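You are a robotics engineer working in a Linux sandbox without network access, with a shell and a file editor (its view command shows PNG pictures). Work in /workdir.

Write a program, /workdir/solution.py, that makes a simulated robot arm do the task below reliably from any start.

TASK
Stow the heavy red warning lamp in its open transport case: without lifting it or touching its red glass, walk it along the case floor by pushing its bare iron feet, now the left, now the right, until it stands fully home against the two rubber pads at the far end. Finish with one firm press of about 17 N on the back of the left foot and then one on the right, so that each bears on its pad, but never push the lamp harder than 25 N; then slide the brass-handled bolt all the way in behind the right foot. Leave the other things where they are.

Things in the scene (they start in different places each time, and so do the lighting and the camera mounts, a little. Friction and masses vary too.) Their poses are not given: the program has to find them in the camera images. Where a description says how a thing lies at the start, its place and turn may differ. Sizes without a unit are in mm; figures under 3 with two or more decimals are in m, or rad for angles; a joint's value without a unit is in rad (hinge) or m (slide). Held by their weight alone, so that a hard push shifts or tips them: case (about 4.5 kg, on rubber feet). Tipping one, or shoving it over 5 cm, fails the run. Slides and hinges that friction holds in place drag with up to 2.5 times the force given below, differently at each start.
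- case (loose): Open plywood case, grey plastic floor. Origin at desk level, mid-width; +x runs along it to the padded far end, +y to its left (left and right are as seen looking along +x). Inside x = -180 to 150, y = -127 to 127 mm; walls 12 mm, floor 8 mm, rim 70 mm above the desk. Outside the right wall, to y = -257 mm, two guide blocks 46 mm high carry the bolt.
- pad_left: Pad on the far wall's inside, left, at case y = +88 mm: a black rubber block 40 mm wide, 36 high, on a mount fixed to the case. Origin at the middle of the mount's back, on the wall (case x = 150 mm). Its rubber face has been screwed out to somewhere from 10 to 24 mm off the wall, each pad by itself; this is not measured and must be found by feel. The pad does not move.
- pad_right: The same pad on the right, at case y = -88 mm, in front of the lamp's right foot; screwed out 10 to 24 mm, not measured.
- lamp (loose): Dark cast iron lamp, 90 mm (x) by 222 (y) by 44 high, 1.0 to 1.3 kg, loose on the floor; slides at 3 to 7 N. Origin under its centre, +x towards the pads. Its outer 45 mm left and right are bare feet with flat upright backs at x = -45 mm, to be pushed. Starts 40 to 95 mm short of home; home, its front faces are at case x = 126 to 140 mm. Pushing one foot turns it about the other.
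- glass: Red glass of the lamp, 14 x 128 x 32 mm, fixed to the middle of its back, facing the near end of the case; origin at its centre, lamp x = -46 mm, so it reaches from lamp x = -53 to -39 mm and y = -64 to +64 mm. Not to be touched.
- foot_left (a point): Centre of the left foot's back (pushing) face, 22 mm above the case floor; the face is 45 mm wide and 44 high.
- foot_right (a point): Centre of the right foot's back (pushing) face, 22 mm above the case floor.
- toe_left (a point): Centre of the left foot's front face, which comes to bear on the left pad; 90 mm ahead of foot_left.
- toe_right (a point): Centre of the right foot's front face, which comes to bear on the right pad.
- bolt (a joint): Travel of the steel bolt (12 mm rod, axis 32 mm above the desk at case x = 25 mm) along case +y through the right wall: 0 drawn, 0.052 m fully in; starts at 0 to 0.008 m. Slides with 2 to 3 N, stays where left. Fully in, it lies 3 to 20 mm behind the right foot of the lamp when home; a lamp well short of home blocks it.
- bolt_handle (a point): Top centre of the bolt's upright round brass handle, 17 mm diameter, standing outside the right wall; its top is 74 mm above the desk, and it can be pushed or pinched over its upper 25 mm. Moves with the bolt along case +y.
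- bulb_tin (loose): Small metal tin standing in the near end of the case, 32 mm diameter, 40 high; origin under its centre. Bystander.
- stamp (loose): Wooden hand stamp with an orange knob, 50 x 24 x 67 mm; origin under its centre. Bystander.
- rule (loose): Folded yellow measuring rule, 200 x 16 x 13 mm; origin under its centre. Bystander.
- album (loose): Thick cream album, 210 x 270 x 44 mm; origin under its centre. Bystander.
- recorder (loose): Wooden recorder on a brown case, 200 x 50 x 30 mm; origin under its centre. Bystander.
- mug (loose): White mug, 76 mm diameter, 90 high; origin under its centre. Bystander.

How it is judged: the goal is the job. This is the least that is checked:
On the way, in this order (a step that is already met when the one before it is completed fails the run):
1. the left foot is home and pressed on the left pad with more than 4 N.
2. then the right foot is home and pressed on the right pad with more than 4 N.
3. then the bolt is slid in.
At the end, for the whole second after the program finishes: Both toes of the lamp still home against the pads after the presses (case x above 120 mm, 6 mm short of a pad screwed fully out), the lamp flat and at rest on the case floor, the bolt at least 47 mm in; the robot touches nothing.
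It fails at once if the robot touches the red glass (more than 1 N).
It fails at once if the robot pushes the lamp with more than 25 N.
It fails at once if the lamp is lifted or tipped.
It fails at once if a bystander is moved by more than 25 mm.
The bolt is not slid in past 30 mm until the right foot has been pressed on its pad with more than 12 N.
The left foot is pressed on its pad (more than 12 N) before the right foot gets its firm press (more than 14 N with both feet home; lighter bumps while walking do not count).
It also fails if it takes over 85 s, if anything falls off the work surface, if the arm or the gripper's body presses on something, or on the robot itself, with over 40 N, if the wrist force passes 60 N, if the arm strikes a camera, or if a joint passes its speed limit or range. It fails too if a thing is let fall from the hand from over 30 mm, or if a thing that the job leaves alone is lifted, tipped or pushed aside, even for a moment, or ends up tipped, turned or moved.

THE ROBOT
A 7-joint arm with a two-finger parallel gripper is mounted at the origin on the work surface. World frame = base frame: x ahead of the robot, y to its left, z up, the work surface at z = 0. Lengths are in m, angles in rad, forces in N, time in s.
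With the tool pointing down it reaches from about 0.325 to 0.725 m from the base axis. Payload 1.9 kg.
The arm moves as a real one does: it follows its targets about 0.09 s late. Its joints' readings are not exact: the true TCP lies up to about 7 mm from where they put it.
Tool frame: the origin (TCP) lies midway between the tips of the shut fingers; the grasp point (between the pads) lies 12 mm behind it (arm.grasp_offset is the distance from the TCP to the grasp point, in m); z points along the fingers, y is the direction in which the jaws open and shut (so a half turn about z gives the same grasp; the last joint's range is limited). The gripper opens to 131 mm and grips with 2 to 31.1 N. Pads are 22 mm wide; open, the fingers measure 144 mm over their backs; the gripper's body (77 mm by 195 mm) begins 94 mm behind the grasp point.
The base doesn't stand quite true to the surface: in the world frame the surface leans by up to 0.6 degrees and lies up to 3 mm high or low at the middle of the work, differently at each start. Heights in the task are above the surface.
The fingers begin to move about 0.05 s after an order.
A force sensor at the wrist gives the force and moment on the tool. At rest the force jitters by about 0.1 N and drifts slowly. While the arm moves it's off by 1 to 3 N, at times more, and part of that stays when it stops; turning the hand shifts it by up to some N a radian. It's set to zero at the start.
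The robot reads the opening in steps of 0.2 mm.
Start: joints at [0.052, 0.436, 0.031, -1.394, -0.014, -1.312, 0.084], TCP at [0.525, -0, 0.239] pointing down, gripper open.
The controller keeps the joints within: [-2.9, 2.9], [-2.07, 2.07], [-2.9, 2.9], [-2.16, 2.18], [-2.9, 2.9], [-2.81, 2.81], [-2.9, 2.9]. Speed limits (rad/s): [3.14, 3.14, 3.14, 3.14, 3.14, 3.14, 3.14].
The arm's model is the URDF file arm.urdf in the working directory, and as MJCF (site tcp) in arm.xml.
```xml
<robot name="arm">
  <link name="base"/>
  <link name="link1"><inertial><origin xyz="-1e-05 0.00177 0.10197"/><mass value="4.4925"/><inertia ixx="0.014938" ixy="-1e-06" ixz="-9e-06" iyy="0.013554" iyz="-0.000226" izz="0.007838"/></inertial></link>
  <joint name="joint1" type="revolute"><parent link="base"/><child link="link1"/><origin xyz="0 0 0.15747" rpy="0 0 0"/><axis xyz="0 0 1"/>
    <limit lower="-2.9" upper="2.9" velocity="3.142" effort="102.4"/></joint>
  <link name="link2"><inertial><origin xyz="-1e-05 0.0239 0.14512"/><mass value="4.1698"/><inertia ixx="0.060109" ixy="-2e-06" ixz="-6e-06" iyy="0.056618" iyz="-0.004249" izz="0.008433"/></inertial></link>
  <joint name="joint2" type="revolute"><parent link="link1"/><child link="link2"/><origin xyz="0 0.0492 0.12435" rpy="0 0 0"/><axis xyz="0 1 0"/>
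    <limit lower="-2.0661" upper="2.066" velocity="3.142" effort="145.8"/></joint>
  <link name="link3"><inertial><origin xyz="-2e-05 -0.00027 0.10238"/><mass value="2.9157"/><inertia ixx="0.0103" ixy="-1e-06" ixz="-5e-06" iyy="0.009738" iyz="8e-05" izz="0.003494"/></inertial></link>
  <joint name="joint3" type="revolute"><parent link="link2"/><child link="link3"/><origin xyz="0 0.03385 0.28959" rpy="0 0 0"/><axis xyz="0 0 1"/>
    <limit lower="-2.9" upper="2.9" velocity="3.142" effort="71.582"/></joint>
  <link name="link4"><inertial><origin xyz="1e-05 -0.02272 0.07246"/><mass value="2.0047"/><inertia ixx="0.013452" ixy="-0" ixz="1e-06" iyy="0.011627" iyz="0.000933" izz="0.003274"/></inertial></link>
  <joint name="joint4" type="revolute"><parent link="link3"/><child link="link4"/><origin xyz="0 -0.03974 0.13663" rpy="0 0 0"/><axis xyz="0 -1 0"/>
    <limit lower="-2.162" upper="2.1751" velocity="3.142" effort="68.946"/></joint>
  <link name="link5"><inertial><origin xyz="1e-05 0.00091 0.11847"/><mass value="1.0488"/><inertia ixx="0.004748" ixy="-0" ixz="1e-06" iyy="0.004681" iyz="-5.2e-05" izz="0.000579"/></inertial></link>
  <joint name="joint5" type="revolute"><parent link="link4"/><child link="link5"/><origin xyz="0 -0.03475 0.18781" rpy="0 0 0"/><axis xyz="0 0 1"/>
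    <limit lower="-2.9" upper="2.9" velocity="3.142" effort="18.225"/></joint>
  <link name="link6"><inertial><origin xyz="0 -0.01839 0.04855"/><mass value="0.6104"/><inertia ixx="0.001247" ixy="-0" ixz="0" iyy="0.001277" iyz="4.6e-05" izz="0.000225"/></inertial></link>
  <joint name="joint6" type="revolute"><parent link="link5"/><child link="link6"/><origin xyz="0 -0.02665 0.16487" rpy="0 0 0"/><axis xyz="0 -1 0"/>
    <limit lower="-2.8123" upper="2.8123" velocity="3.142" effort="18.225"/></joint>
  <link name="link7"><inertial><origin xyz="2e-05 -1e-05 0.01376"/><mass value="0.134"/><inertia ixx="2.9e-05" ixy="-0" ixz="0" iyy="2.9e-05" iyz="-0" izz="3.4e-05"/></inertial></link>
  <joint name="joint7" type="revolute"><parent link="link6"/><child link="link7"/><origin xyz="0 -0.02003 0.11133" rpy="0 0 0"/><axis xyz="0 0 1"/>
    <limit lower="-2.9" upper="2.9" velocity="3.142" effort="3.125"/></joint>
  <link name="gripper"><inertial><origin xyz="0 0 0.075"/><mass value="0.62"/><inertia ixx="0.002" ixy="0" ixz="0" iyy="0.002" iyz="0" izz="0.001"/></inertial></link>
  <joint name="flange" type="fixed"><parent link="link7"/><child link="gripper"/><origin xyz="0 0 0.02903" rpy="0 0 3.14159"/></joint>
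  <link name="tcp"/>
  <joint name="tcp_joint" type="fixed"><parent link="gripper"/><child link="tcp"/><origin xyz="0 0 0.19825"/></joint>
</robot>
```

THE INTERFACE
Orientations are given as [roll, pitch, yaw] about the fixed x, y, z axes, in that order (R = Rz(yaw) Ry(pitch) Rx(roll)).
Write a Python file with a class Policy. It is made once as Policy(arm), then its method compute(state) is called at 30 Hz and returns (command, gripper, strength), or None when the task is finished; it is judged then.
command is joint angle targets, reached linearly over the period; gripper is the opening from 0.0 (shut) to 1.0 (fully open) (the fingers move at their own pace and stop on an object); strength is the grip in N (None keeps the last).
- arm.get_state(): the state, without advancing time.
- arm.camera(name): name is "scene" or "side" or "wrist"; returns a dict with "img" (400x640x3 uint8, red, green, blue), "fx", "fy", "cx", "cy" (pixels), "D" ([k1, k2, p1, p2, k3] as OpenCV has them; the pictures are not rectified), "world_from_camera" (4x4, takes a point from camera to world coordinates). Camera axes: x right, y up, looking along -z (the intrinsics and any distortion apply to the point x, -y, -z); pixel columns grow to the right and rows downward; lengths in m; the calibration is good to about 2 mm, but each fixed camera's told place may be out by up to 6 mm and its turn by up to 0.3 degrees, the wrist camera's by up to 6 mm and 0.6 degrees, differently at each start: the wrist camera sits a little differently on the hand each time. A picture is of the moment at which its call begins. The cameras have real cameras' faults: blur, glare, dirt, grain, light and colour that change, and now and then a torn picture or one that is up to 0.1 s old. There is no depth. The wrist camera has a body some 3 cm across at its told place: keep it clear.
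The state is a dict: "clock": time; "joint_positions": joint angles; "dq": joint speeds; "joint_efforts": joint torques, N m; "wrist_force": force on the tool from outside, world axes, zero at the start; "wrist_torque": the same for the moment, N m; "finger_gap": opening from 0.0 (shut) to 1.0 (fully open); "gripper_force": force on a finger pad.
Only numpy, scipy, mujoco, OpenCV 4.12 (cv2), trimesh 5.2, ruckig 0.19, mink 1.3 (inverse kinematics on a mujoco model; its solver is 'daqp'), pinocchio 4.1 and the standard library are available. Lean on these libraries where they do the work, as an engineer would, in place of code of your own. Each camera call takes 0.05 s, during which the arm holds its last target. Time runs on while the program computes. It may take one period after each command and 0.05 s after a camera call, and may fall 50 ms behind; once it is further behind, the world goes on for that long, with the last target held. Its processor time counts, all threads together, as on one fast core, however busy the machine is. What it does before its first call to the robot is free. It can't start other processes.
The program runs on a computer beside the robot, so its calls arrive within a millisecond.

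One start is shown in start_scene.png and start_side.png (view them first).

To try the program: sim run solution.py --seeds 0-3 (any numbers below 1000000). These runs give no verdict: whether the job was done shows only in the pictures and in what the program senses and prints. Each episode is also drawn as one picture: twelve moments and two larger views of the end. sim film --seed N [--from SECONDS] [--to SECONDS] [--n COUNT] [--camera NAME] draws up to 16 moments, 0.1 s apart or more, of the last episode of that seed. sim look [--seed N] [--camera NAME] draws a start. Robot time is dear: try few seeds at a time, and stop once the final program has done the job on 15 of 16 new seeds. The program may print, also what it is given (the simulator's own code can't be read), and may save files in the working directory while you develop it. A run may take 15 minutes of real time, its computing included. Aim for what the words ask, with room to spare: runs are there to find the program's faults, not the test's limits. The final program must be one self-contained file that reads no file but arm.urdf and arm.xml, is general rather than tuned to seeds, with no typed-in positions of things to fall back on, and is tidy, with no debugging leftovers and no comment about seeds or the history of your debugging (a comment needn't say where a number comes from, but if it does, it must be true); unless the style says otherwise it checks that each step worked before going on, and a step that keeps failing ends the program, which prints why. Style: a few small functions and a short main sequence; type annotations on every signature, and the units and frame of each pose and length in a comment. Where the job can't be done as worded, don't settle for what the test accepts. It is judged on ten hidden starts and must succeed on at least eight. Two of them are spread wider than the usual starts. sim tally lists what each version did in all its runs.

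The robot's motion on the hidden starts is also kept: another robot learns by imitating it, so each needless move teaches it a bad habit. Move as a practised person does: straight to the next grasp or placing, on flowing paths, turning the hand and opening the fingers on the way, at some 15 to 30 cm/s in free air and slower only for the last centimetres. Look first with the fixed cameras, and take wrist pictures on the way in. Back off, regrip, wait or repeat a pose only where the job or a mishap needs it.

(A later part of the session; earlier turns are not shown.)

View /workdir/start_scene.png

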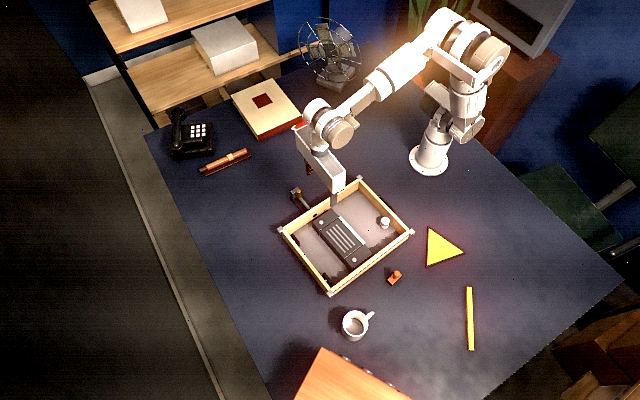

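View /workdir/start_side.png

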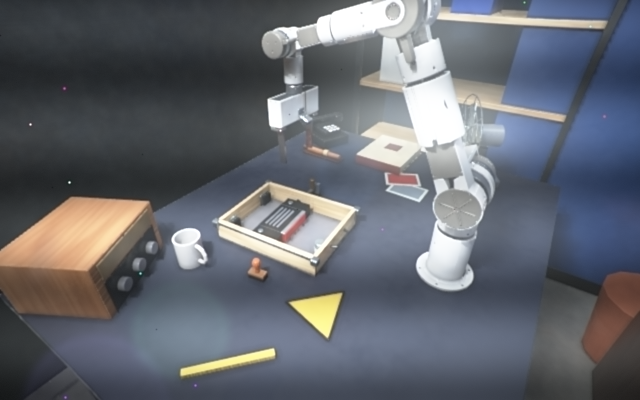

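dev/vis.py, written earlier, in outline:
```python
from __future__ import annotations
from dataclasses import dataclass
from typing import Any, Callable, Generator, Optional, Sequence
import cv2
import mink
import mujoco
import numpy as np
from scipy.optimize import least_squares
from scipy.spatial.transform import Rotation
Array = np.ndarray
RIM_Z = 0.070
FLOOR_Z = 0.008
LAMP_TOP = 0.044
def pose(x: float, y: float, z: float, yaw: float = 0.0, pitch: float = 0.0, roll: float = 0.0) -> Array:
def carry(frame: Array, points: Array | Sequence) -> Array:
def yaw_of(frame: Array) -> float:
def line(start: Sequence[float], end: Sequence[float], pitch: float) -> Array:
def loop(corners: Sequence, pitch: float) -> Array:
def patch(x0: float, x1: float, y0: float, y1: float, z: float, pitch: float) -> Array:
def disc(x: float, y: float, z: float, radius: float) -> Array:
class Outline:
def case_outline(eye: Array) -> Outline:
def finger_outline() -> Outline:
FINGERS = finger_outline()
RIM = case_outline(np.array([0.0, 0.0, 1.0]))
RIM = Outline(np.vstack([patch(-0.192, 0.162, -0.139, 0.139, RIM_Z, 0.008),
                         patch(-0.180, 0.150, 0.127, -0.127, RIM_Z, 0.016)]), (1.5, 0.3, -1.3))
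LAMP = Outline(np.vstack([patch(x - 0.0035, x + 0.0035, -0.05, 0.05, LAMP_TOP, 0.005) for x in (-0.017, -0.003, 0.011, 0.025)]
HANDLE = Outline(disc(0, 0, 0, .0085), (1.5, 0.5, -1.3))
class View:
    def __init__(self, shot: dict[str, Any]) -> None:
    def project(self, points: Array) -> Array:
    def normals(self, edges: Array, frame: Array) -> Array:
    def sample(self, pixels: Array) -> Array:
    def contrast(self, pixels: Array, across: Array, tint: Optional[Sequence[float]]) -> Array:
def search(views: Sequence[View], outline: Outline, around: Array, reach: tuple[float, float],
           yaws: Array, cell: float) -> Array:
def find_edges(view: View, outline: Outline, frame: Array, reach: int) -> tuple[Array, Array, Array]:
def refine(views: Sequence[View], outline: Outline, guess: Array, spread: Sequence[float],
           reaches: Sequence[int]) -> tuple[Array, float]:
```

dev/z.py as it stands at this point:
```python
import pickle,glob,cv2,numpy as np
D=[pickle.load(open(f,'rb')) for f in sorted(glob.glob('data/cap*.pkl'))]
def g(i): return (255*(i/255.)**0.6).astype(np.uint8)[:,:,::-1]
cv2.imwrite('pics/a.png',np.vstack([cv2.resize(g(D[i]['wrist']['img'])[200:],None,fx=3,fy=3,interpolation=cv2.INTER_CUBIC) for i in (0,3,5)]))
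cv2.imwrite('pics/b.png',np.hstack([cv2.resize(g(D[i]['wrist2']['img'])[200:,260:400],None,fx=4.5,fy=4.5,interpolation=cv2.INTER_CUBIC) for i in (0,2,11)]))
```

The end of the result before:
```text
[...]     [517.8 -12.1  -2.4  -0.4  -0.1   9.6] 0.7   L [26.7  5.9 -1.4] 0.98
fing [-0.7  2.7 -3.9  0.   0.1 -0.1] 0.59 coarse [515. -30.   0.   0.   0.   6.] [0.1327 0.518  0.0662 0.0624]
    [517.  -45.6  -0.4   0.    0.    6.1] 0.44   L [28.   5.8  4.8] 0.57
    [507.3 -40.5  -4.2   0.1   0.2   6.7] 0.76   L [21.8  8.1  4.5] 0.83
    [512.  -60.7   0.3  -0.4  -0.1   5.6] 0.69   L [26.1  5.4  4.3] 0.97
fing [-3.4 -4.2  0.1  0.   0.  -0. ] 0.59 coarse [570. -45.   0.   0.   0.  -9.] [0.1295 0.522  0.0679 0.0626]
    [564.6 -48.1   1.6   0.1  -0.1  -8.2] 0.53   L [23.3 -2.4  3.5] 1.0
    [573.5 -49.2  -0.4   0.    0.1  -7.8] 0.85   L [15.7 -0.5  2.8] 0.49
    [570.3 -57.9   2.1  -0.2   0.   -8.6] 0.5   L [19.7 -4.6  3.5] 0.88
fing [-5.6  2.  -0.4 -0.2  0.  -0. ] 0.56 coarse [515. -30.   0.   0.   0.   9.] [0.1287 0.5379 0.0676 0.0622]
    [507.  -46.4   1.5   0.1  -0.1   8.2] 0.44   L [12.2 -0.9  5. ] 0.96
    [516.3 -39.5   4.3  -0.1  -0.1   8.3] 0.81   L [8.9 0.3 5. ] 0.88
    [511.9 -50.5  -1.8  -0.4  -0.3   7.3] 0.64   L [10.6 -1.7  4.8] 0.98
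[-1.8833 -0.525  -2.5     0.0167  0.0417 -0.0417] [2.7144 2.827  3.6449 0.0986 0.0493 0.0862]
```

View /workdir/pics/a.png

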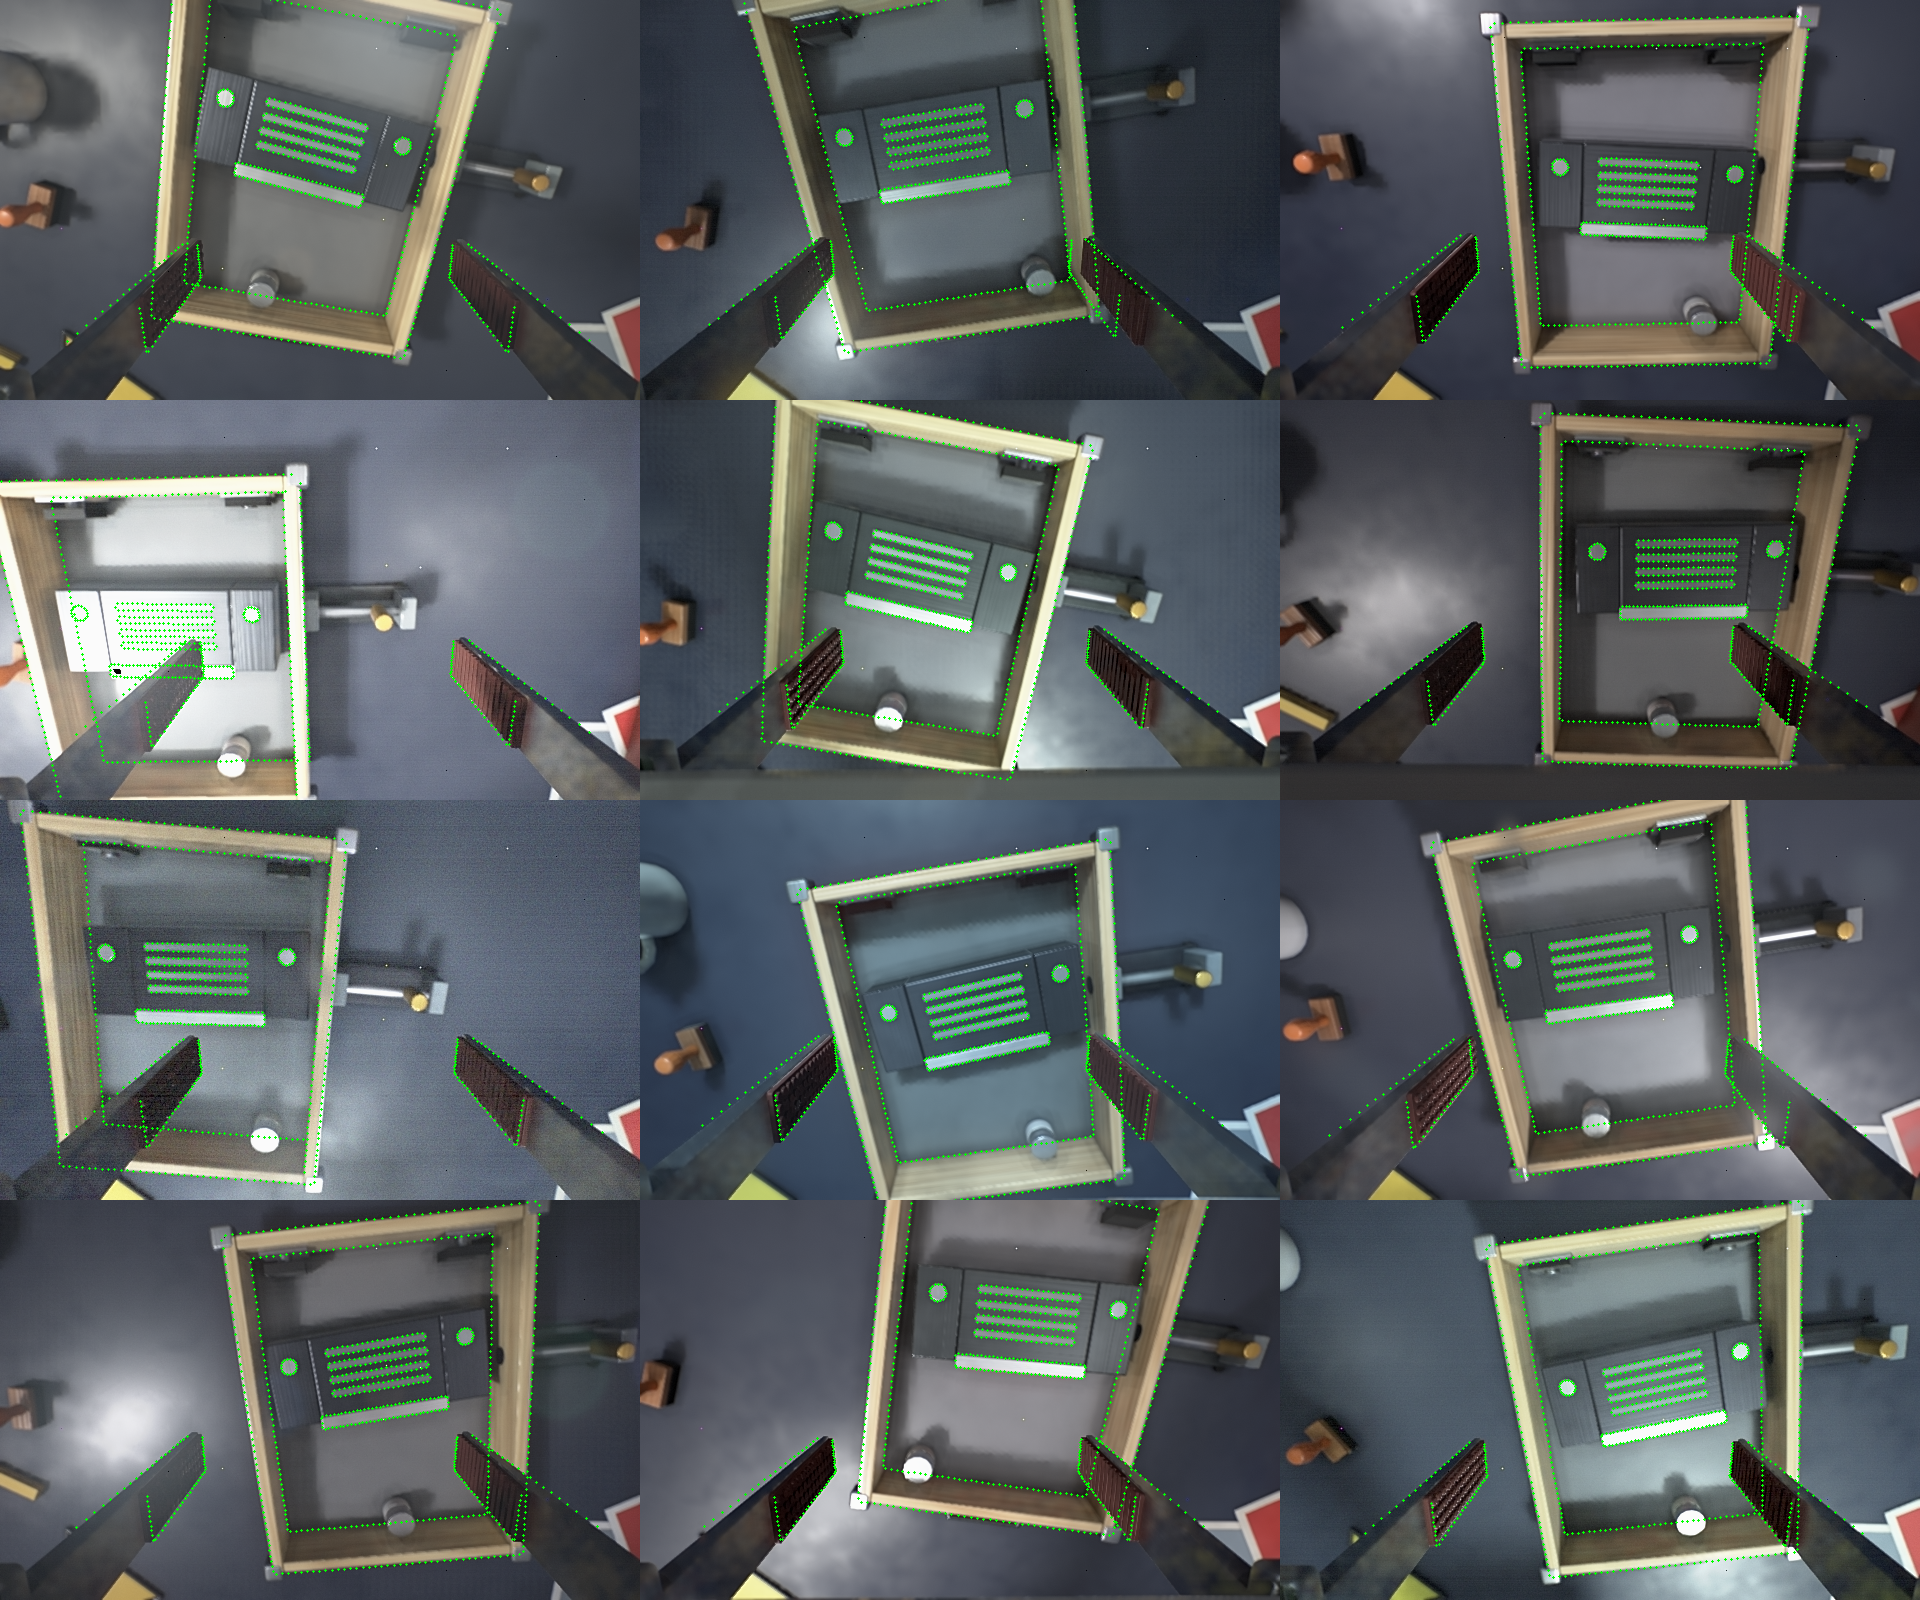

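```bash
cd /workdir; cat > dev/t2.py <<'E'
exec(open('dev/g.py').read().split('print(fk')[0])
import sys,time;sys.path.insert(0,'dev')
import vis
from vis import *
V=[View(d['wrist']) for d in D];Ts=[fk(d['state']['joint_positions']) for d in D]
def model(p):
    hw,ln,y0,y1,th=p;edges=[]
    for s in (1,-1):
        y=.0655*s
        pad = [(hw, y, 0.0), (-hw, y, 0.0), (-hw, y, -ln), (hw, y, -ln)]
        edges += [line(pad[0], pad[1], 2*hw/13), line(pad[1], pad[2], ln/20), line(pad[2], pad[3], 2*hw/8)]
        edges.append(line((0.011, s*y0, -0.002), (0.011, s*y1, -0.085), 0.004))
    return Outline(np.vstack(edges),None)
p=np.array([.0097,.061,.0705,.0725,0])
for it in range(4):
    vis.FINGERS=model(p)
    R=[locate_fingers(v,T) for v,T in zip(V,Ts)]
    print(p,[round(r[1],2) for r in R])
    def sc(p):
        o=model(p);t=0
        for v,(F,_) in zip(V,R):
            c=v.contrast(v.project(carry(F,o.edges[:,:3]))[None],v.normals(o.edges,F),None);t+=(c/(c+.15)).sum()
        return t
    b=np.array([(a,b) for a in np.arange(.068,.074,.0003) for b in np.arange(.068,.078,.0003)])
    p[2:4]=b[np.argmax([sc(np.r_[p[:2],x,0]) for x in b])]
    for k,rg in ((0,np.arange(.0085,.0115,.0001)),(1,np.arange(.055,.068,.0002))):
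        p[k]=rg[np.argmax([sc(np.r_[p[:k],x,p[k+1:]]) for x in rg])]
out=[]
for d,v,T,(F,_) in zip(D,V,Ts,R):
    print((np.linalg.inv(T)@F)[:3,3]*1000)
    img=cv2.resize((255*(d['wrist']['img'][:,:,::-1]/255)**.6).astype(np.uint8),None,fx=2.5,fy=2.5,interpolation=cv2.INTER_CUBIC)
    for u in v.project(carry(F,vis.FINGERS.edges[:,:3])): cv2.circle(img,tuple(np.rint((u+.5)*2.5-.5).astype(int).tolist()),1,(0,255,0),-1)
    out.append(np.hstack([img[520:920,240:560],img[520:920,1080:1400]]))
cv2.imwrite('pics/a.png',np.vstack([np.hstack(out[i:i+3]) for i in range(0,12,3)]))
E
OMP_NUM_THREADS=1 OPENBLAS_NUM_THREADS=1 python dev/t2.py
```

View /workdir/pics/a.png

```text
[0.0097 0.061  0.0705 0.0725 0.    ] [0.49, 0.77, 0.7, 0.63, 0.65, 0.82, 0.78, 0.75, 0.64, 0.8, 0.72, 0.57]
[0.0099 0.0608 0.0704 0.0731 0.    ] [0.66, 0.82, 0.74, 0.69, 0.77, 0.86, 0.91, 0.85, 0.6, 0.88, 0.6, 0.61]
[0.01   0.0608 0.0701 0.0734 0.    ] [0.68, 0.85, 0.7, 0.72, 0.79, 0.77, 0.95, 0.84, 0.52, 0.89, 0.66, 0.61]
[0.01   0.0608 0.0701 0.0734 0.    ] [0.68, 0.85, 0.7, 0.72, 0.79, 0.77, 0.95, 0.84, 0.52, 0.89, 0.66, 0.61]
[-4.0001  0.411  -4.0657]
[-2.0635 -3.9763 -3.3536]
[ 0.5889  0.0366 -5.141 ]
[-2.8488  1.6941 -3.903 ]
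[1.6804 0.3617 1.117 ]
[ 4.5305  1.4028 -0.4257]
[ 0.0333  1.7395 -7.1124]
[ 0.1198 -1.5115 -4.2343]
[-1.2016 -2.0875 -3.0518]
[ 0.3596  2.5794 -3.9818]
[-2.7141 -4.0113  0.2751]
[-4.1888  1.882  -2.2671]
```

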